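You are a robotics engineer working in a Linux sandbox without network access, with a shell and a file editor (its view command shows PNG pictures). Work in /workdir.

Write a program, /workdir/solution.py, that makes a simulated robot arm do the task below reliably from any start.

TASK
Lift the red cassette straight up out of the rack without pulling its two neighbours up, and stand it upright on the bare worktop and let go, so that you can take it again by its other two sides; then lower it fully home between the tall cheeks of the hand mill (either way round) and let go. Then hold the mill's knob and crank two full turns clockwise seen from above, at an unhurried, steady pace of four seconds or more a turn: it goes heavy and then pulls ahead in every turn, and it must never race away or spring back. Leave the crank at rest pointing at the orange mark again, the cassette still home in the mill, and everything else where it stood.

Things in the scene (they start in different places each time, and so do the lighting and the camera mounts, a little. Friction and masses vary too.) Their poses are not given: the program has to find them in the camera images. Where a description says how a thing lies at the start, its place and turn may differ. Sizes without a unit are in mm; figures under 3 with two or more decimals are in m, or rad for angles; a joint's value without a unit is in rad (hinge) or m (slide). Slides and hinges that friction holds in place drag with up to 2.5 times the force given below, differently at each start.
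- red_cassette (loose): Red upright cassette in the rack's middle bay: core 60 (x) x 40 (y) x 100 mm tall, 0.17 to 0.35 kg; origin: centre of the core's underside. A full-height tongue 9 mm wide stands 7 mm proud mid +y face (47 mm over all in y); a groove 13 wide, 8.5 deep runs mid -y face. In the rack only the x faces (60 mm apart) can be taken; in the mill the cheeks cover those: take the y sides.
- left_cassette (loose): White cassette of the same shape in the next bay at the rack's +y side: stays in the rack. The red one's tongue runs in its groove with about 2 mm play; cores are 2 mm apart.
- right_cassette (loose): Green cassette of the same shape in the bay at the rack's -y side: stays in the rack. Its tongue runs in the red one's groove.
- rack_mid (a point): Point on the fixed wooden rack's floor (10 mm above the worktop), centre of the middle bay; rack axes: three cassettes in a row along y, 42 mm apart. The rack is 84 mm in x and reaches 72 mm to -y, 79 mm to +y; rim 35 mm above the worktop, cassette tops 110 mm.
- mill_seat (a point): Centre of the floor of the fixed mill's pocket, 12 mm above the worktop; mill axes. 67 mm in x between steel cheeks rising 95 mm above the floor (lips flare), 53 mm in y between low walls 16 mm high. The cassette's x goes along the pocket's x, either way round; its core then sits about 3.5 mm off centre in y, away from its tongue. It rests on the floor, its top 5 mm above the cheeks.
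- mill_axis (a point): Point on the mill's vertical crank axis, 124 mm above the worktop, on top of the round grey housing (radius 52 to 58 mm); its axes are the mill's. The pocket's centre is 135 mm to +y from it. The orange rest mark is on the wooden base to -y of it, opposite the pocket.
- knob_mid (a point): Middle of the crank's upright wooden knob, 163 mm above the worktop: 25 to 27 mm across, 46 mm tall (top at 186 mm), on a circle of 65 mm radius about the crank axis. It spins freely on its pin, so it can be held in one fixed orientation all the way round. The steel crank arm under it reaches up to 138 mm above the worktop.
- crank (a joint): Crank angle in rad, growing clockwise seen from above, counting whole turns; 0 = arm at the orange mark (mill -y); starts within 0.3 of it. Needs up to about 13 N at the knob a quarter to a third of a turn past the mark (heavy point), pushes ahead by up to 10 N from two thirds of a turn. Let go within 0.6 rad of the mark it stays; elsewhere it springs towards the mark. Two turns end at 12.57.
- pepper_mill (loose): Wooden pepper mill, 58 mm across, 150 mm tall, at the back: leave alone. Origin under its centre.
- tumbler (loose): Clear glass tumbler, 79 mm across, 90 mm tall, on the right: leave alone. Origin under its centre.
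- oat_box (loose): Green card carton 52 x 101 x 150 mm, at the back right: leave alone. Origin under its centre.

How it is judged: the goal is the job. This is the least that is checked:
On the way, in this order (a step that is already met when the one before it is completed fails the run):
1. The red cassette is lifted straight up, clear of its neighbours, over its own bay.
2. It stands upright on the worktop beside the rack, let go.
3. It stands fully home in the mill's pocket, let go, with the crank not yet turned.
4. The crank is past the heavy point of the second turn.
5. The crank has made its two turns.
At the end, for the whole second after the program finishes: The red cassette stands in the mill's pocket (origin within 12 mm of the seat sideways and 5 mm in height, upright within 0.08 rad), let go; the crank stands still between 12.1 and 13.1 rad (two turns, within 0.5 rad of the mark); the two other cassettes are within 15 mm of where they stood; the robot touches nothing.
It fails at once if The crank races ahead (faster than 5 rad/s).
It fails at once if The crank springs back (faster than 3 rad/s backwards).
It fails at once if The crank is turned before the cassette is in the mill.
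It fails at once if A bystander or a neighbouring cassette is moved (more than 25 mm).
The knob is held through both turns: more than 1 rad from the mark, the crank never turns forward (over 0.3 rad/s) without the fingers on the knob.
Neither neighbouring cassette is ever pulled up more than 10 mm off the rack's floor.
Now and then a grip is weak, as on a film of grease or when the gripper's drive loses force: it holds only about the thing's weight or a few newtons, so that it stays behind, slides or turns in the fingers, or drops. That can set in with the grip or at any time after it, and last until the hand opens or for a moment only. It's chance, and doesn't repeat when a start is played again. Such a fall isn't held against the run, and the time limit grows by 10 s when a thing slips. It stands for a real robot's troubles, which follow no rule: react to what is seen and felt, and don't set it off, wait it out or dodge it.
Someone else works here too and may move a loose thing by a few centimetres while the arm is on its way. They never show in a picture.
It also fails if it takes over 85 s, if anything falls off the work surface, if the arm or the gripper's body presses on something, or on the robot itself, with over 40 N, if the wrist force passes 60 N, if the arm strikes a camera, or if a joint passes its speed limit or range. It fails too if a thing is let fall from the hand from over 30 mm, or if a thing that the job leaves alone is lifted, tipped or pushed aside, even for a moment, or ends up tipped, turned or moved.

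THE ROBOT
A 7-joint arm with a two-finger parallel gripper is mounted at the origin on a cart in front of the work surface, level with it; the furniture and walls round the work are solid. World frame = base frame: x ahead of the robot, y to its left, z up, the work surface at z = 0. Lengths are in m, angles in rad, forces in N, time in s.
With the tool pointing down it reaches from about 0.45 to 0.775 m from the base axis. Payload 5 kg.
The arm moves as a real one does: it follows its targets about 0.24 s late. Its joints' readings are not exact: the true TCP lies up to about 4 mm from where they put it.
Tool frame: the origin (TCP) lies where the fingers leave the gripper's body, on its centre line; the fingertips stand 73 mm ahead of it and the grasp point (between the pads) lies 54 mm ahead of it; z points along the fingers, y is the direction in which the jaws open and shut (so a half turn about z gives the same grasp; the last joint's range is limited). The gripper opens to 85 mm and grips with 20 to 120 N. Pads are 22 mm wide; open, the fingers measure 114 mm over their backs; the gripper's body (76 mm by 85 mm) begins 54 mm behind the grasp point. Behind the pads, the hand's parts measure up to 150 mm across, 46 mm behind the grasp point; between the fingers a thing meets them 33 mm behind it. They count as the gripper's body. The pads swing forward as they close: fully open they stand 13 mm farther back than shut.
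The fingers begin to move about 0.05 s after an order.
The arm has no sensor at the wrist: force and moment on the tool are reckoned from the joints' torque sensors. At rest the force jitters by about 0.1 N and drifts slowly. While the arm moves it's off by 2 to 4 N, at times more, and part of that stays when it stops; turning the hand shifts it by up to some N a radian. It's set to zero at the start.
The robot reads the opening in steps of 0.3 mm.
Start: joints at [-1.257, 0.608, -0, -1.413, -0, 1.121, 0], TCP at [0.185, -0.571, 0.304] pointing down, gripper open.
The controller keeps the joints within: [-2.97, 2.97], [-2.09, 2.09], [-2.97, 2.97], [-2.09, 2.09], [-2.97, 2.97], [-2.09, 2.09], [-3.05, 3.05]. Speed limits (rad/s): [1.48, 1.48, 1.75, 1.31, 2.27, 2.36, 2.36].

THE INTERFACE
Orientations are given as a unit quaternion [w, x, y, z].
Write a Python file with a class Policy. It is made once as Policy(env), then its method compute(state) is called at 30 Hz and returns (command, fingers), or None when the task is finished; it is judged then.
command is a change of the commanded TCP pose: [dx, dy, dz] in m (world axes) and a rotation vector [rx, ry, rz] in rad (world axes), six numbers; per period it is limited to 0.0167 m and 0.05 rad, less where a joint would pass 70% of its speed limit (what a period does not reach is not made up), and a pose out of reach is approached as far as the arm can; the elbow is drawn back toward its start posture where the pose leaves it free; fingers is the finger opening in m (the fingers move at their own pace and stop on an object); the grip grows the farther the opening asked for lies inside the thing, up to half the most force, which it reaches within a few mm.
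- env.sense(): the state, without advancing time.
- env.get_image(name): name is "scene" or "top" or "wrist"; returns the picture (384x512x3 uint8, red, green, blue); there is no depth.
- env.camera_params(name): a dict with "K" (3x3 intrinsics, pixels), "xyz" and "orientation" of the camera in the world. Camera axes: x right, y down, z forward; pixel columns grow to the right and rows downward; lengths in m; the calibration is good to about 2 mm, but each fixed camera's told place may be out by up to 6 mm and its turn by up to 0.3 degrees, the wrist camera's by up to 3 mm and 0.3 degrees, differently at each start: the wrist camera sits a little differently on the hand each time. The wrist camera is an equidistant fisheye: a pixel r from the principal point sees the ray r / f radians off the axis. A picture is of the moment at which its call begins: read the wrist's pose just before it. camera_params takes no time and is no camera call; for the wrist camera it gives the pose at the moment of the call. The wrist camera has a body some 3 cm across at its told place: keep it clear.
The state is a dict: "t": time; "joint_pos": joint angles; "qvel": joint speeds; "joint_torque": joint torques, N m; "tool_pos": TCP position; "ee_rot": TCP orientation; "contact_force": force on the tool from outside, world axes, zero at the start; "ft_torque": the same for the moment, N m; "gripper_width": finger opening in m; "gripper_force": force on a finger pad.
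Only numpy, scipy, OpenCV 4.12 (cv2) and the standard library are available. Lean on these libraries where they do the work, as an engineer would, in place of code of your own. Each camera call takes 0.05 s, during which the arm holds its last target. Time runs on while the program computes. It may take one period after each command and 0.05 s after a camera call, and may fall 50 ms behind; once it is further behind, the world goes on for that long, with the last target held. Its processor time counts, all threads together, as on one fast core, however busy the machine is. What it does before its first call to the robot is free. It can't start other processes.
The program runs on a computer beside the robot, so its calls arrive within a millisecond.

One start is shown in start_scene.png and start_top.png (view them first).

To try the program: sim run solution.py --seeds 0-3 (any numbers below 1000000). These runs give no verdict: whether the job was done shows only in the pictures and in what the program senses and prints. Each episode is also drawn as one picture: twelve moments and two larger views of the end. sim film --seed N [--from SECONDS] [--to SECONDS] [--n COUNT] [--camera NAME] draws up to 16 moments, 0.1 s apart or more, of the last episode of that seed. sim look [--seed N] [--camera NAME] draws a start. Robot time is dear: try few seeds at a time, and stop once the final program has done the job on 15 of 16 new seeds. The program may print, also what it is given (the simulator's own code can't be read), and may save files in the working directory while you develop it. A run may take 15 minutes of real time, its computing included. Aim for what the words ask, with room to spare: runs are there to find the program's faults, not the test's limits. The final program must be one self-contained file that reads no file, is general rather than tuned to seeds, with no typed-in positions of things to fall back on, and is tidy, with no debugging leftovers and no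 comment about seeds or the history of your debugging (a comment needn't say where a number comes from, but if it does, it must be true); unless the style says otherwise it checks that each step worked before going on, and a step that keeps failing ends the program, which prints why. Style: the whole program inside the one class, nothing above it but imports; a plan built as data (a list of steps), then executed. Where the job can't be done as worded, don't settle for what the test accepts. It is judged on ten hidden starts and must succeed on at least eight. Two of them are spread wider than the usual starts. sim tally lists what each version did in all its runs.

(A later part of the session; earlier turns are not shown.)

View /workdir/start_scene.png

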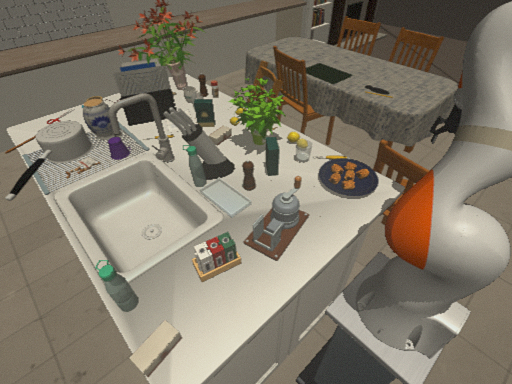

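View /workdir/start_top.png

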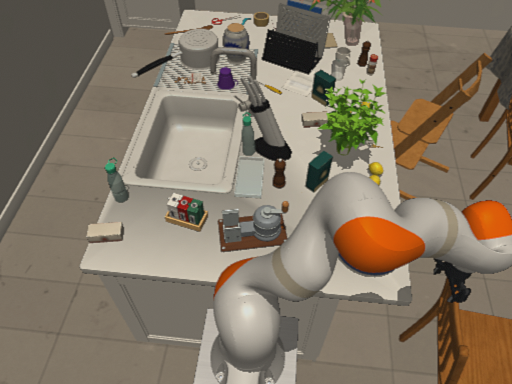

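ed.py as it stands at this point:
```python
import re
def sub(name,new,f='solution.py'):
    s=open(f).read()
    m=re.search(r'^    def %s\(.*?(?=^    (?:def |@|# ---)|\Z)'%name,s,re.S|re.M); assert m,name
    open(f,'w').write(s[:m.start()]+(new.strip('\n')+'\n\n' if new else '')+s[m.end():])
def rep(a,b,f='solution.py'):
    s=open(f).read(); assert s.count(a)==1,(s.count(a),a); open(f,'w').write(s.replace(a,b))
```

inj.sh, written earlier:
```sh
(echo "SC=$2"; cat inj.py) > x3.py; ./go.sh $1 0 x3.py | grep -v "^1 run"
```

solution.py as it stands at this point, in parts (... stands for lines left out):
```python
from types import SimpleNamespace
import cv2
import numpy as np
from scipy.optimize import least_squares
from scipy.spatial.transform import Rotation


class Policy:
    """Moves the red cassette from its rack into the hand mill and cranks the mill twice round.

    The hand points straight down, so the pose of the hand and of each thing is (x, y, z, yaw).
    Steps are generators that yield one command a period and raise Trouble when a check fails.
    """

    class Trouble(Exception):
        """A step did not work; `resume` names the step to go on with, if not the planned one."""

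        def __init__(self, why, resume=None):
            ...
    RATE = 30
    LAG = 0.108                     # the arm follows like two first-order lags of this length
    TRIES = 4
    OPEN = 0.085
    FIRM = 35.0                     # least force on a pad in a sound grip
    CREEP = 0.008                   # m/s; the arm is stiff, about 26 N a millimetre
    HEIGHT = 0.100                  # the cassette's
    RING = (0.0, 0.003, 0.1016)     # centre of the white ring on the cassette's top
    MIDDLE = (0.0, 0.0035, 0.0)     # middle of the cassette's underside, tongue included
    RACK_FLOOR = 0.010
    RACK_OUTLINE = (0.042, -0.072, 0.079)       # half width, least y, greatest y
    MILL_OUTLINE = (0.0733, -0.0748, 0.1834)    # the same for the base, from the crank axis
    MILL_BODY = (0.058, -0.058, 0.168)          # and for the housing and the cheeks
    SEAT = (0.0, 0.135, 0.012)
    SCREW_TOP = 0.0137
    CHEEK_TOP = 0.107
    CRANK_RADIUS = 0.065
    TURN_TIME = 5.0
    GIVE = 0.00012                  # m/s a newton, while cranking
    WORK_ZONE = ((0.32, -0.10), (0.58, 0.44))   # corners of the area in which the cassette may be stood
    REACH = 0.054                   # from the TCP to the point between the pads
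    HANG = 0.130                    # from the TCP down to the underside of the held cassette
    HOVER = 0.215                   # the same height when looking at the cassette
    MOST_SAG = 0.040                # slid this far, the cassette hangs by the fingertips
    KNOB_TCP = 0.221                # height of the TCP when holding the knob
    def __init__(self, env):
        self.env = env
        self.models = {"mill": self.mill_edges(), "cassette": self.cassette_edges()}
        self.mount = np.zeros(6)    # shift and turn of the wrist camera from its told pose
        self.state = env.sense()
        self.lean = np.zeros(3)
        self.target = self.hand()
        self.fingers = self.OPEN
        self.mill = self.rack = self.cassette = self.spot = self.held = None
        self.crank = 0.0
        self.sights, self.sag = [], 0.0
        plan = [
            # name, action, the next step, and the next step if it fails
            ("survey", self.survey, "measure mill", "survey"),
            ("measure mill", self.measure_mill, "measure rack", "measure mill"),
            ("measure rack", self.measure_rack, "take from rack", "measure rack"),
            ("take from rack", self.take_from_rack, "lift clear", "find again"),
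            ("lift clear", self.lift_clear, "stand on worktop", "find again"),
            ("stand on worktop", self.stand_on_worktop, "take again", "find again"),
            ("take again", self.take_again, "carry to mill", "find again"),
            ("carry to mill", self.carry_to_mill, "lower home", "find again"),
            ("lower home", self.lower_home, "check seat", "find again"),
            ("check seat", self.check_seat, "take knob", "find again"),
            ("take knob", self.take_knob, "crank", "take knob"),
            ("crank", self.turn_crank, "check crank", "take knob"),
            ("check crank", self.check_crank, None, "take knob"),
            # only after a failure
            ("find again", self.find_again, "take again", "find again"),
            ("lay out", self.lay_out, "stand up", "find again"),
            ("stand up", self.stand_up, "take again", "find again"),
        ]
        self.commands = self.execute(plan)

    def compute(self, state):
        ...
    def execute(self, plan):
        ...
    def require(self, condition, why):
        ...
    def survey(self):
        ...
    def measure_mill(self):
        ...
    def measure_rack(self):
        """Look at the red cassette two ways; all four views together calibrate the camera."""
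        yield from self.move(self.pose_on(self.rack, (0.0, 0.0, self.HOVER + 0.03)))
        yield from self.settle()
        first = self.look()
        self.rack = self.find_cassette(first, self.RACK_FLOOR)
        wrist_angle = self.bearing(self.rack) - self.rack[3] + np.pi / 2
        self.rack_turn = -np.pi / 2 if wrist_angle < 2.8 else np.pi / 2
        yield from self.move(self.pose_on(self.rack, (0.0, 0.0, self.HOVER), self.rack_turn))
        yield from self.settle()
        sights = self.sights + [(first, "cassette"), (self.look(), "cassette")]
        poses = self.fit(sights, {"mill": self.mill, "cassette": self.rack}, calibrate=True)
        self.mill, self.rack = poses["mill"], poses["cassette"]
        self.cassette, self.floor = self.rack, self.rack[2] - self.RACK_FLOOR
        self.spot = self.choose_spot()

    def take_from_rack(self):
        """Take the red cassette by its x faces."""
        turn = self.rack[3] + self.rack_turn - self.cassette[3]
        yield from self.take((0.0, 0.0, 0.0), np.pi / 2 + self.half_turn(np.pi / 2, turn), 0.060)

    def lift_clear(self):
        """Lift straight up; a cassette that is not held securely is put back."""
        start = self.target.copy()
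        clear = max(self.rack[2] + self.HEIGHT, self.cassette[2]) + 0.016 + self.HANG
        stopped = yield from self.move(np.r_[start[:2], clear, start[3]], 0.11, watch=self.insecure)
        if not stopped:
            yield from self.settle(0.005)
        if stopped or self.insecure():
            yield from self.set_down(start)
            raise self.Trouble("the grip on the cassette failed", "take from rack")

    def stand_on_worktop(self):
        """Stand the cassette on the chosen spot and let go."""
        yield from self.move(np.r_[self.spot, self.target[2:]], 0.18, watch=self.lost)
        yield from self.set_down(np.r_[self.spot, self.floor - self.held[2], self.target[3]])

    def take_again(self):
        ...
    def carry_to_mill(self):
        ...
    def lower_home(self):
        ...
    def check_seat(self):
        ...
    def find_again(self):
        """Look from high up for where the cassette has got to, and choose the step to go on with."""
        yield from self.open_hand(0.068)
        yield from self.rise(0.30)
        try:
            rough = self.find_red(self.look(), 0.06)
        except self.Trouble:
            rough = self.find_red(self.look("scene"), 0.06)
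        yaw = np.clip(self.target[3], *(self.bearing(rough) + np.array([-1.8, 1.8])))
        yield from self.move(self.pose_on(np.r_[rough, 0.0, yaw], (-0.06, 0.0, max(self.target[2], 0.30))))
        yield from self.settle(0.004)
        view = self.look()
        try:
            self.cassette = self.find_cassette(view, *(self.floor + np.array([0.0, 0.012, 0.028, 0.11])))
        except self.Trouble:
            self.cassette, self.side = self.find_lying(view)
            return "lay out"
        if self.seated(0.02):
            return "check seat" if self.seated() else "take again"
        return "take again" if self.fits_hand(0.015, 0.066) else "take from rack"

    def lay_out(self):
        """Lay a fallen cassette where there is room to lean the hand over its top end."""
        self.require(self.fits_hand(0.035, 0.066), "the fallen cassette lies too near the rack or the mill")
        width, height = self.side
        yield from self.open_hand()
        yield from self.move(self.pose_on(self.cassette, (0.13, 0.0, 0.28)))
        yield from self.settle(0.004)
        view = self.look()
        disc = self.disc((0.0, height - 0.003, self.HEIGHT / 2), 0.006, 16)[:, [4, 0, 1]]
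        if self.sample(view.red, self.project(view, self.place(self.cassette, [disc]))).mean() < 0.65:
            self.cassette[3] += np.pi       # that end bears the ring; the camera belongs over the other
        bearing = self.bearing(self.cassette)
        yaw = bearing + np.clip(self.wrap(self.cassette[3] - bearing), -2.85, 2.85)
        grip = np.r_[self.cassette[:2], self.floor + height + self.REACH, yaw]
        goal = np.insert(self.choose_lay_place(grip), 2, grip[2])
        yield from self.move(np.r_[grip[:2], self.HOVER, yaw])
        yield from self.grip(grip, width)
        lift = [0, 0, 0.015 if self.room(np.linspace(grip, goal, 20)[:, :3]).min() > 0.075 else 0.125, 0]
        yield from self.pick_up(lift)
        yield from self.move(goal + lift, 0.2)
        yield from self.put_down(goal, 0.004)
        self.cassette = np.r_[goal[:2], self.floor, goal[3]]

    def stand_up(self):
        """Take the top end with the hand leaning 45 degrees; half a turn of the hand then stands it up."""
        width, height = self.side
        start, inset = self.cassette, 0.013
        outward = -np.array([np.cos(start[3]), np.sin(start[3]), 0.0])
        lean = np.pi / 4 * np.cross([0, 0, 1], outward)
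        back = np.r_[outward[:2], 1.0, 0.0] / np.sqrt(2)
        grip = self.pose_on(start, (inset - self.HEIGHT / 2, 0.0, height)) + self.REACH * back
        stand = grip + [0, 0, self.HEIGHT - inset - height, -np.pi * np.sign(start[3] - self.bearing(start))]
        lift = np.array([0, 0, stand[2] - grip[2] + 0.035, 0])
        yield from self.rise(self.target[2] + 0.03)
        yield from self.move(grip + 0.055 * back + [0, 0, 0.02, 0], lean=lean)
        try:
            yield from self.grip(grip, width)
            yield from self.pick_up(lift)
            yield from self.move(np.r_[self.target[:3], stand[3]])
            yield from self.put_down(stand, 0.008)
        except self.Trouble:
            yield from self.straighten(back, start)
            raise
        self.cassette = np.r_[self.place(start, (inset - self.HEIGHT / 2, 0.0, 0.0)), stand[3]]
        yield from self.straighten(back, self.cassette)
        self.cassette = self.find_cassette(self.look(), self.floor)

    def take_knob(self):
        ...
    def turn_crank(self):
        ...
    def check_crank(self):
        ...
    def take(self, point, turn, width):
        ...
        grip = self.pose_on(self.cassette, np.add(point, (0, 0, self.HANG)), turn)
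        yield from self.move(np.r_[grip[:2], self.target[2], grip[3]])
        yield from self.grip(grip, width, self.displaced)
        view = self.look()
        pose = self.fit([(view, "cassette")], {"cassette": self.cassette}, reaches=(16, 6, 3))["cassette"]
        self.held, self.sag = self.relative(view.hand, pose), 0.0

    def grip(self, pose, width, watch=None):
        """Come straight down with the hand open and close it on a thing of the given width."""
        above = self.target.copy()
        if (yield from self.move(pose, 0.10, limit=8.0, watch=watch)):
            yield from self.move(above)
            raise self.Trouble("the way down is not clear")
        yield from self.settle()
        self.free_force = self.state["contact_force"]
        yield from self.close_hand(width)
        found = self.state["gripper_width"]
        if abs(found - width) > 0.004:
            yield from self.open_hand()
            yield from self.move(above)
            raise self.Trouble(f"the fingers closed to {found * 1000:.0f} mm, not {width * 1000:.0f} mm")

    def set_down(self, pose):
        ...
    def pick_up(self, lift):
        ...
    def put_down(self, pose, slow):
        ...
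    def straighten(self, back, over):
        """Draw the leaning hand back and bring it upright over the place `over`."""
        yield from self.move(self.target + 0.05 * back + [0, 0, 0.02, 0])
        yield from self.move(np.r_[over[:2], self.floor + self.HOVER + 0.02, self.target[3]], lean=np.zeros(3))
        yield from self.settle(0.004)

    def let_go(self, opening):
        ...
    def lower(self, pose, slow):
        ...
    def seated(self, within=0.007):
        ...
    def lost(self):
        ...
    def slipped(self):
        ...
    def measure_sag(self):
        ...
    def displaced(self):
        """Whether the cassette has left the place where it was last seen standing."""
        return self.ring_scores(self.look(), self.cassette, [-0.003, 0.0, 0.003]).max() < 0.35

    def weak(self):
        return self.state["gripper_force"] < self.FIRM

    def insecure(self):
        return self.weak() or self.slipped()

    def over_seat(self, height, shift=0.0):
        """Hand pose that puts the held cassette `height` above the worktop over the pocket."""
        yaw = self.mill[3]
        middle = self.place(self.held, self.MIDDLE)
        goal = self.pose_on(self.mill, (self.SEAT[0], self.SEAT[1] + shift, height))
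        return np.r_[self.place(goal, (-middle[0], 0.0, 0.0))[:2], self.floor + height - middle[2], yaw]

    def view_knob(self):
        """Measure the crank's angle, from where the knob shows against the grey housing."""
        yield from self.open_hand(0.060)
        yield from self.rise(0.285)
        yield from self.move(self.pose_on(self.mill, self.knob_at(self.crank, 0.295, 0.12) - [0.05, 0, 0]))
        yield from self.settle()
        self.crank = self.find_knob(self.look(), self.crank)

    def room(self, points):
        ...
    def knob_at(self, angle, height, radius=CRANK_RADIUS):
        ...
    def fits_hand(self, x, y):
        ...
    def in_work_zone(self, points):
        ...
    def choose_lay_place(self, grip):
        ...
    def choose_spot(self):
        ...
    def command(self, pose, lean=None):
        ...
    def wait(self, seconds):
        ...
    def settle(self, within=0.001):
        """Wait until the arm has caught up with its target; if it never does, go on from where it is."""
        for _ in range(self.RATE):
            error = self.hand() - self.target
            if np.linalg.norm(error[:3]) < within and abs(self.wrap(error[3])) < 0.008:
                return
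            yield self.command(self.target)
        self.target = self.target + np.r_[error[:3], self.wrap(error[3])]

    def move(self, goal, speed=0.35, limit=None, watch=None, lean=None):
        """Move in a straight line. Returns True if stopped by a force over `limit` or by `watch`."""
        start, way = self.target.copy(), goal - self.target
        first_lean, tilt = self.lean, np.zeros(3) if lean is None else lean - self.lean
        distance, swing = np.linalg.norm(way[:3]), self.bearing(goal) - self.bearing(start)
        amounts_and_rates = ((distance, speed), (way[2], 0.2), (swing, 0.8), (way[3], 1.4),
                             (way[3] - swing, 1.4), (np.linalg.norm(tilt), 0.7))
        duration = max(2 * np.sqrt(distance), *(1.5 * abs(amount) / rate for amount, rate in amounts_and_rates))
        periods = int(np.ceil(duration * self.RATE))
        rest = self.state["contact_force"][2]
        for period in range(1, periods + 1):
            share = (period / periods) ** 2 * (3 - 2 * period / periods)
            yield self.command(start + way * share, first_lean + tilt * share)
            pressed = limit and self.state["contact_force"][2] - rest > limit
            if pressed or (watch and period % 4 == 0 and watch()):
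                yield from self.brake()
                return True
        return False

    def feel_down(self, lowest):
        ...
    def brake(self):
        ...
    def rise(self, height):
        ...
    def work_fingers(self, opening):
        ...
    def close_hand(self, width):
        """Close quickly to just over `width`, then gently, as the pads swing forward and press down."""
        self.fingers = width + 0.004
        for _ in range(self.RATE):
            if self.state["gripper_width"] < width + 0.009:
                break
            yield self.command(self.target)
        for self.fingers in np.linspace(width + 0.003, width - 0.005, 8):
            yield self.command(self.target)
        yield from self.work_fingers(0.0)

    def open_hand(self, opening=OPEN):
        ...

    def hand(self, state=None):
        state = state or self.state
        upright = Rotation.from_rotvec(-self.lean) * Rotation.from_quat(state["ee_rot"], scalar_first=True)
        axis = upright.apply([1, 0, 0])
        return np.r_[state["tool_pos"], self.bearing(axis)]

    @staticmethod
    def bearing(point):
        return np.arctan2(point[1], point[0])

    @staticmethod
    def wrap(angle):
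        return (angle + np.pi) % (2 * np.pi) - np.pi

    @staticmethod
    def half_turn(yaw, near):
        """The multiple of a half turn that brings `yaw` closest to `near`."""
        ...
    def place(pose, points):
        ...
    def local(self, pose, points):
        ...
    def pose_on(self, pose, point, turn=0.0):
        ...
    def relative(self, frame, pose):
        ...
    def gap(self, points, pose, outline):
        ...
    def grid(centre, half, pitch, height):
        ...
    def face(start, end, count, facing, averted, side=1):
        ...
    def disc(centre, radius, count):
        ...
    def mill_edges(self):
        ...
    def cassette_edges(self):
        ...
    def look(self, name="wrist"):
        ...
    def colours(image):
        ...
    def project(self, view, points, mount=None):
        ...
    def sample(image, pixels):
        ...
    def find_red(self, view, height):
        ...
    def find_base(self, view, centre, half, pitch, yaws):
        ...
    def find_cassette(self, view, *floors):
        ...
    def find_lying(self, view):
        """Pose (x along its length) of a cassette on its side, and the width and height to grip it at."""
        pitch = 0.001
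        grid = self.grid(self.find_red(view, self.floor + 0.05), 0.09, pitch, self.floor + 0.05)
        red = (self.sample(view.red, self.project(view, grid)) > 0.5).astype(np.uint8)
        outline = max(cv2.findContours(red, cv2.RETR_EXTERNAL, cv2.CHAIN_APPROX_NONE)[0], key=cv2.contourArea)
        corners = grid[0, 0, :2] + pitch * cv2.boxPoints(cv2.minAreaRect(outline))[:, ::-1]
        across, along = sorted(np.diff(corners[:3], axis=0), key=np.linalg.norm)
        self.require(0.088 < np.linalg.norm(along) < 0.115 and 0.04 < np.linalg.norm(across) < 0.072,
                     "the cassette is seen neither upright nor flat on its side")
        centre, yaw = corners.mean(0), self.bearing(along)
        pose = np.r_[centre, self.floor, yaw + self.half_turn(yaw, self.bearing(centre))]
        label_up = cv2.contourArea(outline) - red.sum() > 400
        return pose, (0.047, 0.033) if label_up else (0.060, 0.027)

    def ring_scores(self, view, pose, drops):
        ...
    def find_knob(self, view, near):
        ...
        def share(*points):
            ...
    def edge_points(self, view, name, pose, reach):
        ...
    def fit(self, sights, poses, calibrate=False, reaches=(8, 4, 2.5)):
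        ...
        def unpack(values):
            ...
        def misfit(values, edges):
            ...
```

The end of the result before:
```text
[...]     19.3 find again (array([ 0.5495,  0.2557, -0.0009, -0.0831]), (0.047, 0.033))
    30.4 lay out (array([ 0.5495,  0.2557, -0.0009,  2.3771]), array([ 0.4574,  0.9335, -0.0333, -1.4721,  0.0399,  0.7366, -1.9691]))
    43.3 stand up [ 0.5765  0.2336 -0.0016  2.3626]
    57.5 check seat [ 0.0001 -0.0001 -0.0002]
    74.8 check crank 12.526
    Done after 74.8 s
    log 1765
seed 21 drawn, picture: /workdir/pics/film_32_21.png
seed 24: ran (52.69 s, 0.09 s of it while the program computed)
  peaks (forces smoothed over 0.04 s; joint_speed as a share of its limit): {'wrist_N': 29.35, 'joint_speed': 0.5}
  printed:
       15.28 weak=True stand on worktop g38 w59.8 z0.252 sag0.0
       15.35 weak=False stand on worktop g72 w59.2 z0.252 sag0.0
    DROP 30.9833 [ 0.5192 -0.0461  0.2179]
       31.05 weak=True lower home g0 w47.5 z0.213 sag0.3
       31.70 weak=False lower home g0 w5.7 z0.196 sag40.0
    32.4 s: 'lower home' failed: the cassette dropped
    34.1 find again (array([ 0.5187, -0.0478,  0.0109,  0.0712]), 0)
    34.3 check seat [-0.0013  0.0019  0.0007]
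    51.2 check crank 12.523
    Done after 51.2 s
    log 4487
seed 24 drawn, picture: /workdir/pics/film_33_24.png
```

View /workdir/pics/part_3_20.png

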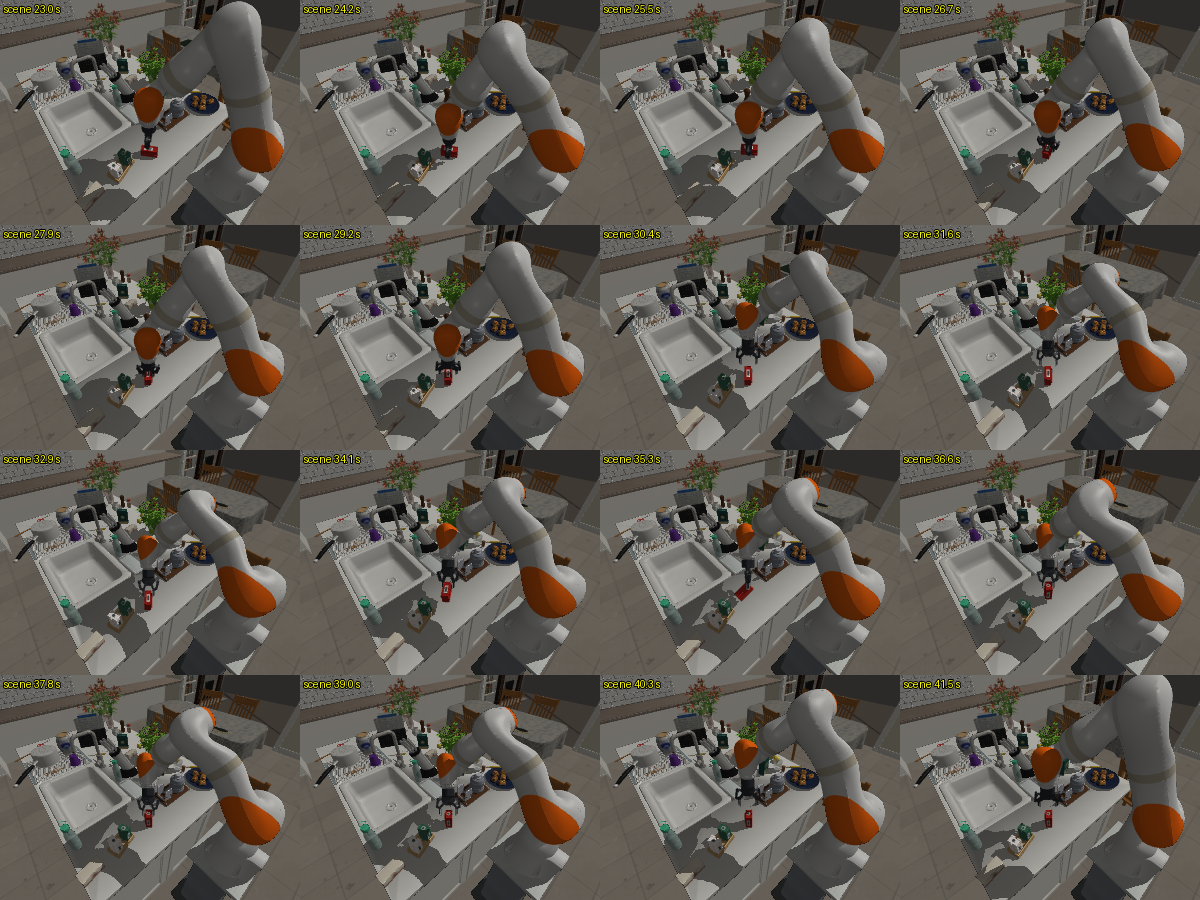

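```bash
cd /workdir; cat > e8.py <<'E'
from ed import *
rep("if abs(found - width) > 0.004:","if abs(found - width) > 0.0055:")
rep("else (0.060, 0.027)","else (0.064, 0.027)     # on its tongue it lies askew, and wider")
rep("+ 0.016 + self.HANG","+ 0.020 + self.HANG")
rep("self.settle(0.005)","self.settle(0.004)")
rep("(0.0, 0.0, self.HOVER + 0.03)","(0.0, -0.04, self.HOVER + 0.04)")
rep("wrist_angle < 2.8 ","wrist_angle < 2.95 ")
rep("- [0.05, 0, 0]","- [0.04, 0, 0]")
rep('''        yield from self.move(np.r_[self.spot, self.target[2:]], 0.18, watch=self.lost)
        yield from self.set_down(np.r_[self.spot, self.floor - self.held[2], self.target[3]])''','''        yaw = self.easy_yaw(self.target[3], self.spot, 2.7)
        yield from self.move(np.r_[self.spot, self.target[2], yaw], 0.18, watch=self.lost)
        yield from self.set_down(np.r_[self.spot, self.floor - self.held[2], self.target[3]])''')
rep("np.clip(self.target[3], *(self.bearing(rough) + np.array([-1.8, 1.8])))","self.easy_yaw(self.target[3], rough, 1.8)")
rep('''        bearing = self.bearing(self.cassette)
        yaw = bearing + np.clip(self.wrap(self.cassette[3] - bearing), -2.85, 2.85)
''','''        yaw = self.easy_yaw(self.cassette[3], self.cassette, 2.85)
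''')
rep('''    @staticmethod
    def half_turn(''','''    def easy_yaw(self, yaw, place, most):
        """The hand yaw nearest to `yaw` that turns the last joint no more than `most` at `place`."""
        return self.bearing(place) + np.clip(self.wrap(yaw - self.bearing(place)), -most, most)

    @staticmethod
    def half_turn(''')
rep('''        turn = self.rack[3] + self.rack_turn - self.cassette[3]
        yield from self.take((0.0, 0.0, 0.0), np.pi / 2 + self.half_turn(np.pi / 2, turn), 0.060)
''','''        yield from self.take((0.0, 0.0, 0.0), self.x_grip_turn(self.cassette), 0.060)
''')
rep('''        wrist_angle = self.bearing(self.rack) - self.rack[3] + np.pi / 2
        self.rack_turn = -np.pi / 2 if wrist_angle < 2.95 else np.pi / 2
        yield from self.move(self.pose_on(self.rack, (0.0, 0.0, self.HOVER), self.rack_turn))''','''        yield from self.move(self.pose_on(self.rack, (0.0, 0.0, self.HOVER), self.x_grip_turn(self.rack)))''')
rep('''    def over_seat(''','''    def x_grip_turn(self, pose):
        """Turn of the hand for the x faces, with the camera to the right if the last joint allows."""
        return np.pi / 2 + self.half_turn(pose[3] + np.pi / 2, self.bearing(pose) - 2.95 + np.pi / 2)

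    def over_seat(''')
rep('''        yaw = self.mill[3]
        middle = self.place(self.held, self.MIDDLE)
        goal = self.pose_on(self.mill, (self.SEAT[0], self.SEAT[1] + shift, height))
        return np.r_[self.place(goal, (-middle[0], 0.0, 0.0))[:2], self.floor + height - middle[2], yaw]''','''        pose = self.pose_on(self.mill, (self.SEAT[0] - self.held[0], self.SEAT[1] + shift, 0.0))
        pose[2] = self.floor + height - self.held[2]
        return pose''')
# the wanted lean is state of its own, so that a tilt picked up out of reach is undone by the next move
rep(", watch=None, lean=None):",", watch=None):")
rep("np.zeros(3) if lean is None else lean - self.lean","self.wanted_lean - self.lean")
rep("        self.lean = np.zeros(3)\n","        self.lean = self.wanted_lean = np.zeros(3)      # tilt of the hand, as a rotation vector\n")
rep("        lean = np.pi / 4 * np.cross([0, 0, 1], outward)\n","")
rep("        yield from self.move(grip + 0.055 * back + [0, 0, 0.02, 0], lean=lean)","        self.wanted_lean = np.pi / 4 * np.cross([0, 0, 1], outward)\n        yield from self.move(grip + 0.055 * back + [0, 0, 0.02, 0])")
rep("        yield from self.move(np.r_[over[:2], self.floor + self.HOVER + 0.02, self.target[3]], lean=np.zeros(3))","        self.wanted_lean = np.zeros(3)\n        yield from self.move(np.r_[over[:2], self.floor + self.HOVER + 0.02, self.target[3]])")
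rep('''        self.target = self.target + np.r_[error[:3], self.wrap(error[3])]
''','''        pointing = Rotation.from_quat(self.state["ee_rot"], scalar_first=True).apply([0, 0, 1])
        self.lean = Rotation.align_vectors(pointing, [0, 0, -1])[0].as_rotvec()
        self.target = np.r_[self.hand()[:3], self.target[3] + self.wrap(self.hand()[3] - self.target[3])]
''')
rep('''        self.mill = self.rack = self.cassette = self.spot = self.held = None
        self.crank = 0.0
        self.sights, self.sag = [], 0.0
''','''        self.scene, self.sights = None, []              # pictures kept for later use
        self.mill = self.rack = self.cassette = None    # poses; the rack's is its middle bay's
        self.floor = self.spot = None                   # the worktop's height, and the place to stand on
        self.held, self.sag = None, 0.0                 # the cassette in the hand, and its slide since
        self.side = None                                # width and height to grip a fallen cassette at
        self.free_force = None                          # force read just before the fingers closed
        self.crank = 0.0
''')
rep("for self.fingers in np.linspace(width + 0.003, width - 0.005, 8):\n","for opening in np.linspace(width + 0.003, width - 0.005, 8):\n            self.fingers = opening\n")
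rep("The hand points straight down, so the pose of the hand and of each thing is (x, y, z, yaw).","The pose of the hand and of each thing is (x, y, z, yaw); the hand points straight down\n    except to stand a fallen cassette up.")
rep("raise Trouble when a check fails.","raise Trouble when a check fails;\n    a step may return the name of another step to go on with.")
E
python3 e8.py; sed -n 1,420p solution.py; awk 'length>118' solution.py
```

```text
from types import SimpleNamespace

import cv2
import numpy as np
from scipy.optimize import least_squares
from scipy.spatial.transform import Rotation


class Policy:
    """Moves the red cassette from its rack into the hand mill and cranks the mill twice round.

    The pose of the hand and of each thing is (x, y, z, yaw); the hand points straight down
    except to stand a fallen cassette up.
    Steps are generators that yield one command a period and raise Trouble when a check fails;
    a step may return the name of another step to go on with.
    """

    class Trouble(Exception):
        """A step did not work; `resume` names the step to go on with, if not the planned one."""

        def __init__(self, why, resume=None):
            super().__init__(why)
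            self.resume = resume

    RATE = 30
    LAG = 0.108                     # the arm follows like two first-order lags of this length
    TRIES = 4
    OPEN = 0.085
    FIRM = 35.0                     # least force on a pad in a sound grip
    CREEP = 0.008                   # m/s; the arm is stiff, about 26 N a millimetre

    HEIGHT = 0.100                  # the cassette's
    RING = (0.0, 0.003, 0.1016)     # centre of the white ring on the cassette's top
    MIDDLE = (0.0, 0.0035, 0.0)     # middle of the cassette's underside, tongue included
    RACK_FLOOR = 0.010
    RACK_OUTLINE = (0.042, -0.072, 0.079)       # half width, least y, greatest y
    MILL_OUTLINE = (0.0733, -0.0748, 0.1834)    # the same for the base, from the crank axis
    MILL_BODY = (0.058, -0.058, 0.168)          # and for the housing and the cheeks
    SEAT = (0.0, 0.135, 0.012)
    SCREW_TOP = 0.0137
    CHEEK_TOP = 0.107
    CRANK_RADIUS = 0.065
    TURN_TIME = 5.0
    GIVE = 0.00012                  # m/s a newton, while cranking

    WORK_ZONE = ((0.32, -0.10), (0.58, 0.44))   # corners of the area in which the cassette may be stood
    REACH = 0.054                   # from the TCP to the point between the pads
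    HANG = 0.130                    # from the TCP down to the underside of the held cassette
    HOVER = 0.215                   # the same height when looking at the cassette
    MOST_SAG = 0.040                # slid this far, the cassette hangs by the fingertips
    KNOB_TCP = 0.221                # height of the TCP when holding the knob

    def __init__(self, env):
        self.env = env
        self.models = {"mill": self.mill_edges(), "cassette": self.cassette_edges()}
        self.mount = np.zeros(6)    # shift and turn of the wrist camera from its told pose
        self.state = env.sense()
        self.lean = self.wanted_lean = np.zeros(3)      # tilt of the hand, as a rotation vector
        self.target = self.hand()
        self.fingers = self.OPEN
        self.scene, self.sights = None, []              # pictures kept for later use
        self.mill = self.rack = self.cassette = None    # poses; the rack's is its middle bay's
        self.floor = self.spot = None                   # the worktop's height, and the place to stand on
        self.held, self.sag = None, 0.0                 # the cassette in the hand, and its slide since
        self.side = None                                # width and height to grip a fallen cassette at
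        self.free_force = None                          # force read just before the fingers closed
        self.crank = 0.0
        plan = [
            # name, action, the next step, and the next step if it fails
            ("survey", self.survey, "measure mill", "survey"),
            ("measure mill", self.measure_mill, "measure rack", "measure mill"),
            ("measure rack", self.measure_rack, "take from rack", "measure rack"),
            ("take from rack", self.take_from_rack, "lift clear", "find again"),
            ("lift clear", self.lift_clear, "stand on worktop", "find again"),
            ("stand on worktop", self.stand_on_worktop, "take again", "find again"),
            ("take again", self.take_again, "carry to mill", "find again"),
            ("carry to mill", self.carry_to_mill, "lower home", "find again"),
            ("lower home", self.lower_home, "check seat", "find again"),
            ("check seat", self.check_seat, "take knob", "find again"),
            ("take knob", self.take_knob, "crank", "take knob"),
            ("crank", self.turn_crank, "check crank", "take knob"),
            ("check crank", self.check_crank, None, "take knob"),
            # only after a failure
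            ("find again", self.find_again, "take again", "find again"),
            ("lay out", self.lay_out, "stand up", "find again"),
            ("stand up", self.stand_up, "take again", "find again"),
        ]
        self.commands = self.execute(plan)

    def compute(self, state):
        self.state = state
        return next(self.commands, None)

    def execute(self, plan):
        steps = {name: rest for name, *rest in plan}
        failures = dict.fromkeys(steps, 0)
        name = plan[0][0]
        while name:
            action, onward, fallback = steps[name]
            try:
                name = (yield from action()) or onward
            except self.Trouble as trouble:
                failures[name] += 1
                print(f"{self.state['t']:.1f} s: '{name}' failed: {trouble}")
                if failures[name] == self.TRIES:
                    print(f"Giving up: '{name}' has failed {self.TRIES} times")
                    return
                name = trouble.resume or fallback
        print(f"Done after {self.state['t']:.1f} s")

    def require(self, condition, why):
        if not condition:
            raise self.Trouble(why)

    # ---------------------------------------------------------------- steps

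    def survey(self):
        """Find the red cassette and the mill roughly with the fixed camera."""
        yield from self.wait(1 / self.RATE)
        self.scene = self.look("scene")
        self.rack = np.r_[self.find_red(self.scene, 0.08), self.RACK_FLOOR, 0.0]
        self.mill = self.find_base(self.scene, (0.6, 0.0), 0.42, 0.005, np.arange(-1.2, 1.2, 0.08))

    def measure_mill(self):
        """Look at the mill with the hand turned two ways, and fit its pose."""
        views = []
        for place, turn in (((0.0, 0.0, 0.31), -np.pi / 2), ((-0.03, 0.08, 0.29), 0.0)):
            yield from self.move(self.pose_on(self.mill, place, turn))
            yield from self.settle()
            views.append(self.look())
        yaws = self.mill[3] + np.arange(-0.3, 0.3, 0.025)
        rough = self.find_base(views[-1], self.mill[:2], 0.27, 0.0025, yaws)
        self.sights = [(view, "mill") for view in views]
        self.mill = self.fit(self.sights, {"mill": rough})["mill"]
        found = np.vstack([self.edge_points(view, "mill", self.mill, 4)[0] for view in views])
        self.require(np.sum(found[:, 2] == self.SCREW_TOP) >= 18, "the mill's screws are not seen")

    def measure_rack(self):
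        """Look at the red cassette two ways; all four views together calibrate the camera."""
        yield from self.move(self.pose_on(self.rack, (0.0, -0.04, self.HOVER + 0.04)))
        yield from self.settle()
        first = self.look()
        self.rack = self.find_cassette(first, self.RACK_FLOOR)
        yield from self.move(self.pose_on(self.rack, (0.0, 0.0, self.HOVER), self.x_grip_turn(self.rack)))
        yield from self.settle()
        sights = self.sights + [(first, "cassette"), (self.look(), "cassette")]
        poses = self.fit(sights, {"mill": self.mill, "cassette": self.rack}, calibrate=True)
        self.mill, self.rack = poses["mill"], poses["cassette"]
        self.cassette, self.floor = self.rack, self.rack[2] - self.RACK_FLOOR
        self.spot = self.choose_spot()

    def take_from_rack(self):
        """Take the red cassette by its x faces."""
        yield from self.take((0.0, 0.0, 0.0), self.x_grip_turn(self.cassette), 0.060)

    def lift_clear(self):
        """Lift straight up; a cassette that is not held securely is put back."""
        start = self.target.copy()
        clear = max(self.rack[2] + self.HEIGHT, self.cassette[2]) + 0.020 + self.HANG
        stopped = yield from self.move(np.r_[start[:2], clear, start[3]], 0.11, watch=self.insecure)
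        if not stopped:
            yield from self.settle(0.004)
        if stopped or self.insecure():
            yield from self.set_down(start)
            raise self.Trouble("the grip on the cassette failed", "take from rack")

    def stand_on_worktop(self):
        """Stand the cassette on the chosen spot and let go."""
        yaw = self.easy_yaw(self.target[3], self.spot, 2.7)
        yield from self.move(np.r_[self.spot, self.target[2], yaw], 0.18, watch=self.lost)
        yield from self.set_down(np.r_[self.spot, self.floor - self.held[2], self.target[3]])

    def take_again(self):
        """Take the standing cassette by its y sides."""
        turn = self.half_turn(self.cassette[3], self.mill[3])
        yield from self.take(self.MIDDLE, turn, 0.047)

    def carry_to_mill(self):
        """Bring the cassette over the pocket; if it is not held securely, stand it down on the way."""
        start, over = self.target.copy(), self.over_seat(self.CHEEK_TOP + 0.015)
        if not ((yield from self.move(np.r_[start[:2], over[2], start[3]], 0.15, watch=self.insecure))
                or (yield from self.move(over, 0.18, watch=self.insecure))):
            return
        if np.linalg.norm((over - self.hand())[:2]) < 0.04 and self.measure_sag() < 0.010 and not self.lost():
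            yield from self.move(over, 0.18)
            return
        way_back = np.linspace(np.r_[self.target[:2], start[2:]], start, 30)
        place = next((pose for pose in way_back if self.room(pose[:3]) > 0.08), start)
        place[3] = self.target[3]
        if not self.lost():
            yield from self.move(np.r_[place[:2], self.target[2:]], 0.18, watch=self.lost)
        yield from self.set_down(place)
        raise self.Trouble("the grip on the cassette failed", "take again")

    def lower_home(self):
        """Lower the cassette to the pocket's floor, feeling for it if the low walls are met."""
        yield from self.settle()
        for shift in (0.0, 0.003, -0.003, 0.006, -0.006):
            home = self.over_seat(self.SEAT[2], shift)
            yield from self.move(np.r_[home[:2], self.target[2], home[3]])
            yield from self.lower(home, 0.022)
            if self.target[2] - self.sag < home[2] + 0.008 or self.lost():
                break
            yield from self.move(self.target + [0, 0, 0.005, 0])
        yield from self.let_go(0.068)

    def check_seat(self):
        yield from self.rise(self.HOVER + self.SEAT[2])
        yield from self.settle()
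        self.cassette = self.find_cassette(self.look(), self.floor + self.SEAT[2])
        self.require(self.seated(), "the cassette is not home")

    def find_again(self):
        """Look from high up for where the cassette has got to, and choose the step to go on with."""
        yield from self.open_hand(0.068)
        yield from self.rise(0.30)
        try:
            rough = self.find_red(self.look(), 0.06)
        except self.Trouble:
            rough = self.find_red(self.look("scene"), 0.06)
        yaw = self.easy_yaw(self.target[3], rough, 1.8)
        yield from self.move(self.pose_on(np.r_[rough, 0.0, yaw], (-0.06, 0.0, max(self.target[2], 0.30))))
        yield from self.settle(0.004)
        view = self.look()
        try:
            self.cassette = self.find_cassette(view, *(self.floor + np.array([0.0, 0.012, 0.028, 0.11])))
        except self.Trouble:
            self.cassette, self.side = self.find_lying(view)
            return "lay out"
        if self.seated(0.02):
            return "check seat" if self.seated() else "take again"
        return "take again" if self.fits_hand(0.015, 0.066) else "take from rack"

    def lay_out(self):
        """Lay a fallen cassette where there is room to lean the hand over its top end."""
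        self.require(self.fits_hand(0.035, 0.066), "the fallen cassette lies too near the rack or the mill")
        width, height = self.side
        yield from self.open_hand()
        yield from self.move(self.pose_on(self.cassette, (0.13, 0.0, 0.28)))
        yield from self.settle(0.004)
        view = self.look()
        disc = self.disc((0.0, height - 0.003, self.HEIGHT / 2), 0.006, 16)[:, [4, 0, 1]]
        if self.sample(view.red, self.project(view, self.place(self.cassette, [disc]))).mean() < 0.65:
            self.cassette[3] += np.pi       # that end bears the ring; the camera belongs over the other
        yaw = self.easy_yaw(self.cassette[3], self.cassette, 2.85)
        grip = np.r_[self.cassette[:2], self.floor + height + self.REACH, yaw]
        goal = np.insert(self.choose_lay_place(grip), 2, grip[2])
        yield from self.move(np.r_[grip[:2], self.HOVER, yaw])
        yield from self.grip(grip, width)
        lift = [0, 0, 0.015 if self.room(np.linspace(grip, goal, 20)[:, :3]).min() > 0.075 else 0.125, 0]
        yield from self.pick_up(lift)
        yield from self.move(goal + lift, 0.2)
        yield from self.put_down(goal, 0.004)
        self.cassette = np.r_[goal[:2], self.floor, goal[3]]

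    def stand_up(self):
        """Take the top end with the hand leaning 45 degrees; half a turn of the hand then stands it up."""
        width, height = self.side
        start, inset = self.cassette, 0.013
        outward = -np.array([np.cos(start[3]), np.sin(start[3]), 0.0])
        back = np.r_[outward[:2], 1.0, 0.0] / np.sqrt(2)
        grip = self.pose_on(start, (inset - self.HEIGHT / 2, 0.0, height)) + self.REACH * back
        stand = grip + [0, 0, self.HEIGHT - inset - height, -np.pi * np.sign(start[3] - self.bearing(start))]
        lift = np.array([0, 0, stand[2] - grip[2] + 0.035, 0])
        yield from self.rise(self.target[2] + 0.03)
        self.wanted_lean = np.pi / 4 * np.cross([0, 0, 1], outward)
        yield from self.move(grip + 0.055 * back + [0, 0, 0.02, 0])
        try:
            yield from self.grip(grip, width)
            yield from self.pick_up(lift)
            yield from self.move(np.r_[self.target[:3], stand[3]])
            yield from self.put_down(stand, 0.008)
        except self.Trouble:
            yield from self.straighten(back, start)
            raise
        self.cassette = np.r_[self.place(start, (inset - self.HEIGHT / 2, 0.0, 0.0)), stand[3]]
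        yield from self.straighten(back, self.cassette)
        self.cassette = self.find_cassette(self.look(), self.floor)

    def take_knob(self):
        yield from self.view_knob()
        grip = self.pose_on(self.mill, self.knob_at(self.crank, self.KNOB_TCP))
        yield from self.move(grip + [0, 0, 0.05, 0])
        yield from self.grip(grip, 0.026)

    def turn_crank(self):
        """Lead the knob round at a steady pace; the circle gives way to force along the crank arm.

        The jaws close along the mill's y, so a pad bears the load squarely where the spring is
        strong. A grip that weakens is renewed at the mark or opposite it, where the crank rests.
        """
        rate, ramp = 2 * np.pi / self.TURN_TIME, 0.4
        angle, speed, end = self.crank, 0.0, 4 * np.pi
        centre = self.mill + self.target - self.pose_on(self.mill, self.knob_at(angle, self.KNOB_TCP))
        while angle < end:
            speed = min(speed + rate / ramp / self.RATE, rate, np.sqrt(2 * rate / ramp * (end - angle)))
            angle = min(angle + speed / self.RATE, end)
            outward = np.r_[(self.hand() - centre)[:2], 0.0] / self.CRANK_RADIUS
            force = self.state["contact_force"] - self.free_force
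            centre[:3] += self.GIVE / self.RATE * (outward * (force @ outward) + [0, 0, force[2] / 2])
            radius = self.CRANK_RADIUS * (1 + (self.LAG * speed) ** 2)
            yield self.command(self.pose_on(centre, self.knob_at(angle, self.KNOB_TCP, radius)))
            self.crank = angle - 2 * self.LAG * speed
            if self.state["gripper_width"] < 0.018:
                break
            if self.weak():
                rest = np.pi * np.ceil((angle - 0.3) / np.pi)
                end = min(end, max(rest - 0.25, angle))
        yield from self.settle(0.002)
        held = self.state["gripper_width"] > 0.018
        yield from self.open_hand(0.060)
        self.require(held, "the knob was lost")
        self.crank = end
        self.require(end == 4 * np.pi, "the grip on the knob weakened")

    def check_crank(self):
        yield from self.view_knob()
        self.require(abs(self.crank - 4 * np.pi) < 0.2, "the crank is not at the mark")

    # ---------------------------------------------------------------- handling

    def take(self, point, turn, width):
        """Look at the cassette from above, grip it over `point` and note how it sits in the hand."""
        yield from self.open_hand()
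        yield from self.rise(self.cassette[2] + self.HOVER)
        yield from self.move(self.pose_on(self.cassette, np.add(point, (0, 0, self.HOVER)), turn))
        yield from self.settle()
        before, self.cassette = self.cassette, self.find_cassette(self.look(), self.cassette[2])
        self.cassette[3] = before[3] + self.wrap(self.cassette[3] - before[3])
        self.require(np.linalg.norm(self.cassette[:2] - before[:2]) < 0.015, "the cassette has been moved")
        grip = self.pose_on(self.cassette, np.add(point, (0, 0, self.HANG)), turn)
        yield from self.move(np.r_[grip[:2], self.target[2], grip[3]])
        yield from self.grip(grip, width, self.displaced)
        view = self.look()
        pose = self.fit([(view, "cassette")], {"cassette": self.cassette}, reaches=(16, 6, 3))["cassette"]
        self.held, self.sag = self.relative(view.hand, pose), 0.0

    def grip(self, pose, width, watch=None):
        """Come straight down with the hand open and close it on a thing of the given width."""
        above = self.target.copy()
        if (yield from self.move(pose, 0.10, limit=8.0, watch=watch)):
            yield from self.move(above)
            raise self.Trouble("the way down is not clear")
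        yield from self.settle()
        self.free_force = self.state["contact_force"]
        yield from self.close_hand(width)
        found = self.state["gripper_width"]
        if abs(found - width) > 0.0055:
            yield from self.open_hand()
            yield from self.move(above)
            raise self.Trouble(f"the fingers closed to {found * 1000:.0f} mm, not {width * 1000:.0f} mm")

    def set_down(self, pose):
        """Lower the cassette onto what it stands on with the hand at `pose`, and let go."""
        yield from self.lower(pose, 0.006)
        yield from self.let_go(self.OPEN)

    def pick_up(self, lift):
        """Lift the fallen cassette by `lift`; put it back if the grip is weak."""
        start = self.target.copy()
        if (yield from self.move(start + lift, 0.2, watch=self.weak)):
            yield from self.put_down(start, 0.01)
            raise self.Trouble("the grip on the cassette failed")

    def put_down(self, pose, slow):
        """Lower the fallen cassette, creeping from `slow` above `pose` until it rests, and let go."""
        yield from self.move(np.r_[pose[:2], min(pose[2] + slow, self.target[2]), pose[3]], 0.15, limit=8.0)
        yield from self.settle(0.002)
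        yield from self.feel_down(pose[2] - slow)
        yield from self.open_hand()

    def straighten(self, back, over):
        """Draw the leaning hand back and bring it upright over the place `over`."""
        yield from self.move(self.target + 0.05 * back + [0, 0, 0.02, 0])
        self.wanted_lean = np.zeros(3)
        yield from self.move(np.r_[over[:2], self.floor + self.HOVER + 0.02, self.target[3]])
        yield from self.settle(0.004)

    def let_go(self, opening):
        dropped = self.lost()
        yield from self.open_hand(opening)
        self.cassette = self.pose_on(self.target, self.held[:3] - [0, 0, self.sag], self.held[3])
        self.require(not dropped, "the cassette dropped")

    def lower(self, pose, slow):
        """Lower the cassette until it stands, creeping from `slow` above `pose`, the hand's place then."""
        for _ in range(8):
            self.sag = self.measure_sag()
            near = np.r_[pose[:2], min(pose[2] + self.sag + slow, self.target[2]), pose[3]]
            if self.lost() or not (yield from self.move(near, 0.12, limit=8.0, watch=self.slipped)):
                break
        yield from self.settle(0.002)
        yield from self.feel_down(pose[2] - 0.005)
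        self.sag = self.measure_sag()

    def seated(self, within=0.007):
        error = self.local(self.mill, self.place(self.cassette, self.MIDDLE)) - self.SEAT
        return np.abs(error).max() < within

    def lost(self):
        return self.state["gripper_width"] < 0.035

    def slipped(self):
        """Whether the cassette has moved in the hand since its sag was last noted."""
        return self.lost() or abs(self.measure_sag() - self.sag) > 0.0025

    def measure_sag(self):
        """How far the cassette has slid down between the pads, from where its ring is seen."""
        view = self.look()
        sags = np.arange(-0.008, self.MOST_SAG, 0.0005)
        scores = self.ring_scores(view, self.pose_on(view.hand, self.held[:3], self.held[3]), sags)
        return sags[scores > scores.max() - 0.03].mean() if scores.max() > 0.3 else self.MOST_SAG

    def displaced(self):
        """Whether the cassette has left the place where it was last seen standing."""
        return self.ring_scores(self.look(), self.cassette, [-0.003, 0.0, 0.003]).max() < 0.35

    def weak(self):
        return self.state["gripper_force"] < self.FIRM
```

```bash
cd /workdir; cat > e9.py <<'E'
from ed import *
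sub('lower','''
    def lower(self, pose, slow):
        """Lower the cassette until it stands, creeping from `slow` above `pose`, the hand's place then."""

        def landing_early():
            sag = self.measure_sag()
            return self.lost() or (sag > self.sag + 0.0025 and self.target[2] < pose[2] + sag + slow + 0.016)

        for _ in range(3):
            self.sag = self.measure_sag()
            near = np.r_[pose[:2], min(pose[2] + self.sag + slow, self.target[2]), pose[3]]
            if self.lost() or not (yield from self.move(near, 0.12, limit=8.0, watch=landing_early)):
                break
        yield from self.settle(0.002)
        yield from self.feel_down(pose[2] - 0.005)
        self.sag = self.measure_sag()
''')
sub('slipped','')
sub('insecure','''
    def insecure(self):
        """Whether the grip has gone slack or the cassette has moved in the hand."""
        return self.weak() or self.lost() or abs(self.measure_sag()) > 0.0025
''')
rep('''            if self.weak():
                rest = np.pi * np.ceil((angle - 0.3) / np.pi)
                end = min(end, max(rest - 0.25, angle))
''','''            rest = np.pi * np.ceil((angle - 0.3) / np.pi)
            end = min(end, max(rest - 0.25, angle)) if self.weak() else 4 * np.pi
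''')
rep("A grip that weakens is renewed","A grip that stays weak is renewed")
rep("        self.cassette[3] = before[3] + self.wrap(self.cassette[3] - before[3])\n","        turn += self.half_turn(self.cassette[3], before[3])\n")
rep("Come straight down with the hand open and close","Go in to `pose` with the hand open and close")
rep("the way down is not clear","the way in is not clear")
E
python3 e9.py; rm -f d/r*; bash inj.sh 22 "dict(drop=('carry to mill',lambda s,p:np.linalg.norm(p[:2]-s.spot)>.05))"; sed -n '/def insecure/,/# ---.* geometry/p' solution.py
```

```text
seed 22: stopped at 85.00 s: out of time (85.0 s, 0.15 s of it while the program computed)
  peaks (forces smoothed over 0.04 s; joint_speed as a share of its limit): {'wrist_N': 30.94, 'joint_speed': 0.7}
  printed:
    DROP 28.6167 [0.4797 0.1908 0.2492]
       28.68 weak=True carry to mill g0 w47.5 z0.249 sag0.0
       29.38 weak=False carry to mill g0 w0.3 z0.248 sag40.0
    30.2 s: 'carry to mill' failed: the cassette dropped
    31.6 find again (array([ 0.5011,  0.2566, -0.0026,  1.0906]), (0.064, 0.027))
    41.8 lay out (array([ 0.4911,  0.1966, -0.0026, -2.3608]), array([ 0.4469,  0.8364, -0.0887, -1.7315,  0.1204,  0.579 ,  2.6473]))
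    55.4 stand up [ 0.5224  0.2284 -0.0031  2.0555]
    71.3 check seat [ 0.0001 -0.0001  0.0003]
    log 5778
seed 22 drawn, picture: /workdir/pics/film_34_22.png
    def insecure(self):
        """Whether the grip has gone slack or the cassette has moved in the hand."""
        return self.weak() or self.lost() or abs(self.measure_sag()) > 0.0025

    def x_grip_turn(self, pose):
        """Turn of the hand for the x faces, with the camera to the right if the last joint allows."""
        return np.pi / 2 + self.half_turn(pose[3] + np.pi / 2, self.bearing(pose) - 2.95 + np.pi / 2)

    def over_seat(self, height, shift=0.0):
        """Hand pose that puts the held cassette `height` above the worktop over the pocket."""
        pose = self.pose_on(self.mill, (self.SEAT[0] - self.held[0], self.SEAT[1] + shift, 0.0))
        pose[2] = self.floor + height - self.held[2]
        return pose

    def view_knob(self):
        """Measure the crank's angle, from where the knob shows against the grey housing."""
        yield from self.open_hand(0.060)
        yield from self.rise(0.285)
        yield from self.move(self.pose_on(self.mill, self.knob_at(self.crank, 0.295, 0.12) - [0.04, 0, 0]))
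        yield from self.settle()
        self.crank = self.find_knob(self.look(), self.crank)

    def room(self, points):
        """Level distance from points to the rack and to what stands on the mill's base."""
        return np.minimum(self.gap(points, self.rack, self.RACK_OUTLINE),
                          self.gap(points, self.mill, self.MILL_OUTLINE) + 0.01)

    def knob_at(self, angle, height, radius=CRANK_RADIUS):
        return np.array([-radius * np.sin(angle), -radius * np.cos(angle), height])

    def fits_hand(self, x, y):
        """Whether a rectangle of these half sizes about the cassette is clear of the rack and the mill."""
        points = self.place(self.cassette, [(i * x, j * y, 0.0) for i in (-1, 1) for j in (-1, 0, 1)])
        return min(self.gap(points, self.rack, self.RACK_OUTLINE).min(),
                   self.gap(points, self.mill, self.MILL_BODY).min()) > 0.002

    def in_work_zone(self, points):
        return np.all((points[..., :2] > self.WORK_ZONE[0]) & (points[..., :2] < self.WORK_ZONE[1]), axis=-1)

    def choose_lay_place(self, grip):
        """Place and hand yaw (x, y, yaw) near `grip` for a lying cassette, its top end away from the robot."""
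        points = self.grid(grip[:2], 0.4, 0.01, 0.0).reshape(-1, 3)
        points = points[self.in_work_zone(points) & (np.linalg.norm(points, axis=1) > 0.45)]
        best = np.inf, None
        for skew in (-1.2, -0.8, -0.4, 0.4, 0.8, 1.2):
            heading = np.arctan2(points[:, 1], points[:, 0]) + skew
            outward = np.c_[np.cos(heading), np.sin(heading), np.zeros(len(points))]
            spare = np.min([self.room(points + along * outward) - need
                            for along, need in ((-0.03, 0.08), (0.04, 0.095), (0.12, 0.075), (0.2, 0.06))], axis=0)
            wrist = points + 0.24 * outward
            yaw = heading - np.pi * np.sign(skew)
            cost = np.linalg.norm(points[:, :2] - grip[:2], axis=1) + 0.1 * np.abs(yaw - grip[3])
            cost[(spare < 0) | (np.linalg.norm(wrist, axis=1) > 0.76) | (wrist[:, 1] > self.WORK_ZONE[1][1])
                 | (self.local(self.mill, wrist)[:, 1] < self.MILL_OUTLINE[2])] = np.inf
            if cost.min() < best[0]:
                best = cost.min(), np.c_[points[:, :2], yaw][np.argmin(cost)]
        self.require(best[1] is not None, "there is no room to stand the fallen cassette up")
        return best[1]

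    def choose_spot(self):
        """A bare place beside the rack with room for the open hand, on the way to the mill."""
        seat = self.place(self.mill, self.SEAT)
        grid = self.grid(self.rack[:2], 0.35, 0.005, 0.0)
        grey = cv2.cvtColor(self.sample(self.scene.image, self.project(self.scene, grid)), cv2.COLOR_RGB2GRAY)
        bare = cv2.distanceTransform(255 - cv2.Canny(grey, 30, 60), cv2.DIST_L2, 3) * 0.005
        room, reach = self.room(grid), np.linalg.norm(grid, axis=2)
        cost = (2 * np.linalg.norm(grid - self.rack[:3], axis=2) + np.linalg.norm(grid - seat, axis=2)
                + 20 * np.maximum(0.115 - room, 0) + 5 * np.maximum(0.06 - bare, 0))
        allowed = (reach > 0.45) & (reach < 0.72) & (room > 0.065) & self.in_work_zone(grid)
        self.require(allowed.any(), "there is no room to stand the cassette")
        return grid[allowed][np.argmin(cost[allowed])][:2]

    # ---------------------------------------------------------------- motion

    def command(self, pose, lean=None):
        """The command that takes the target to `pose`, with the hand tilted by the rotation vector `lean`."""
        lean = self.lean if lean is None else lean
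        turn = Rotation.from_rotvec([lean, (0.0, 0.0, pose[3] - self.target[3]), -self.lean])
        step = np.r_[pose[:3] - self.target[:3], (turn[0] * turn[1] * turn[2]).as_rotvec()]
        self.target, self.lean = np.array(pose), lean
        return step, self.fingers

    def wait(self, seconds):
        for _ in range(round(seconds * self.RATE)):
            yield self.command(self.target)

    def settle(self, within=0.001):
        """Wait until the arm has caught up with its target; if it never does, go on from where it is."""
        for _ in range(self.RATE):
            error = self.hand() - self.target
            if np.linalg.norm(error[:3]) < within and abs(self.wrap(error[3])) < 0.008:
                return
            yield self.command(self.target)
        pointing = Rotation.from_quat(self.state["ee_rot"], scalar_first=True).apply([0, 0, 1])
        self.lean = Rotation.align_vectors(pointing, [0, 0, -1])[0].as_rotvec()
        self.target = np.r_[self.hand()[:3], self.target[3] + self.wrap(self.hand()[3] - self.target[3])]

    def move(self, goal, speed=0.35, limit=None, watch=None):
        """Move in a straight line. Returns True if stopped by a force over `limit` or by `watch`."""
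        start, way = self.target.copy(), goal - self.target
        first_lean, tilt = self.lean, self.wanted_lean - self.lean
        distance, swing = np.linalg.norm(way[:3]), self.bearing(goal) - self.bearing(start)
        amounts_and_rates = ((distance, speed), (way[2], 0.2), (swing, 0.8), (way[3], 1.4),
                             (way[3] - swing, 1.4), (np.linalg.norm(tilt), 0.7))
        duration = max(2 * np.sqrt(distance), *(1.5 * abs(amount) / rate for amount, rate in amounts_and_rates))
        periods = int(np.ceil(duration * self.RATE))
        rest = self.state["contact_force"][2]
        for period in range(1, periods + 1):
            share = (period / periods) ** 2 * (3 - 2 * period / periods)
            yield self.command(start + way * share, first_lean + tilt * share)
            pressed = limit and self.state["contact_force"][2] - rest > limit
            if pressed or (watch and period % 4 == 0 and watch()):
                yield from self.brake()
                return True
        return False

    def feel_down(self, lowest):
        """Creep down until something bears the load, at most to `lowest`."""
        rest = self.state["contact_force"][2]
        while self.target[2] > lowest and not self.lost():
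            yield self.command(self.target - [0, 0, self.CREEP / self.RATE, 0])
            load = self.state["contact_force"][2] - rest
            if load > 4.0:
                yield from self.brake()
                return
            rest += 0.1 * load

    def brake(self):
        """Stop a descent: swing the target, which runs ahead, back past the arm and then onto it."""
        height = self.hand()[2]
        lead = max(height - self.target[2], 0.0)
        for goal in (height + min(1.6 * lead, 0.008), height + 0.0002):
            while abs(goal - self.target[2]) > 1e-6:
                yield self.command(self.target + [0, 0, np.clip(goal - self.target[2], -0.006, 0.006), 0])

    def rise(self, height):
        if self.target[2] < height:
            yield from self.move(np.r_[self.target[:2], height, self.target[3]])

    def work_fingers(self, opening):
        """Order an opening and wait until the fingers have stopped."""
        self.fingers = opening
        widths = []
        while len(widths) < 6 or (np.ptp(widths[-4:]) > 0.0005 and len(widths) < 2 * self.RATE):
            yield self.command(self.target)
            widths.append(self.state["gripper_width"])

    def close_hand(self, width):
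        """Close quickly to just over `width`, then gently, as the pads swing forward and press down."""
        self.fingers = width + 0.004
        for _ in range(self.RATE):
            if self.state["gripper_width"] < width + 0.009:
                break
            yield self.command(self.target)
        for opening in np.linspace(width + 0.003, width - 0.005, 8):
            self.fingers = opening
            yield self.command(self.target)
        yield from self.work_fingers(0.0)

    def open_hand(self, opening=OPEN):
        if self.fingers < opening:
            yield from self.work_fingers(opening)

    # ---------------------------------------------------------------- geometry
```

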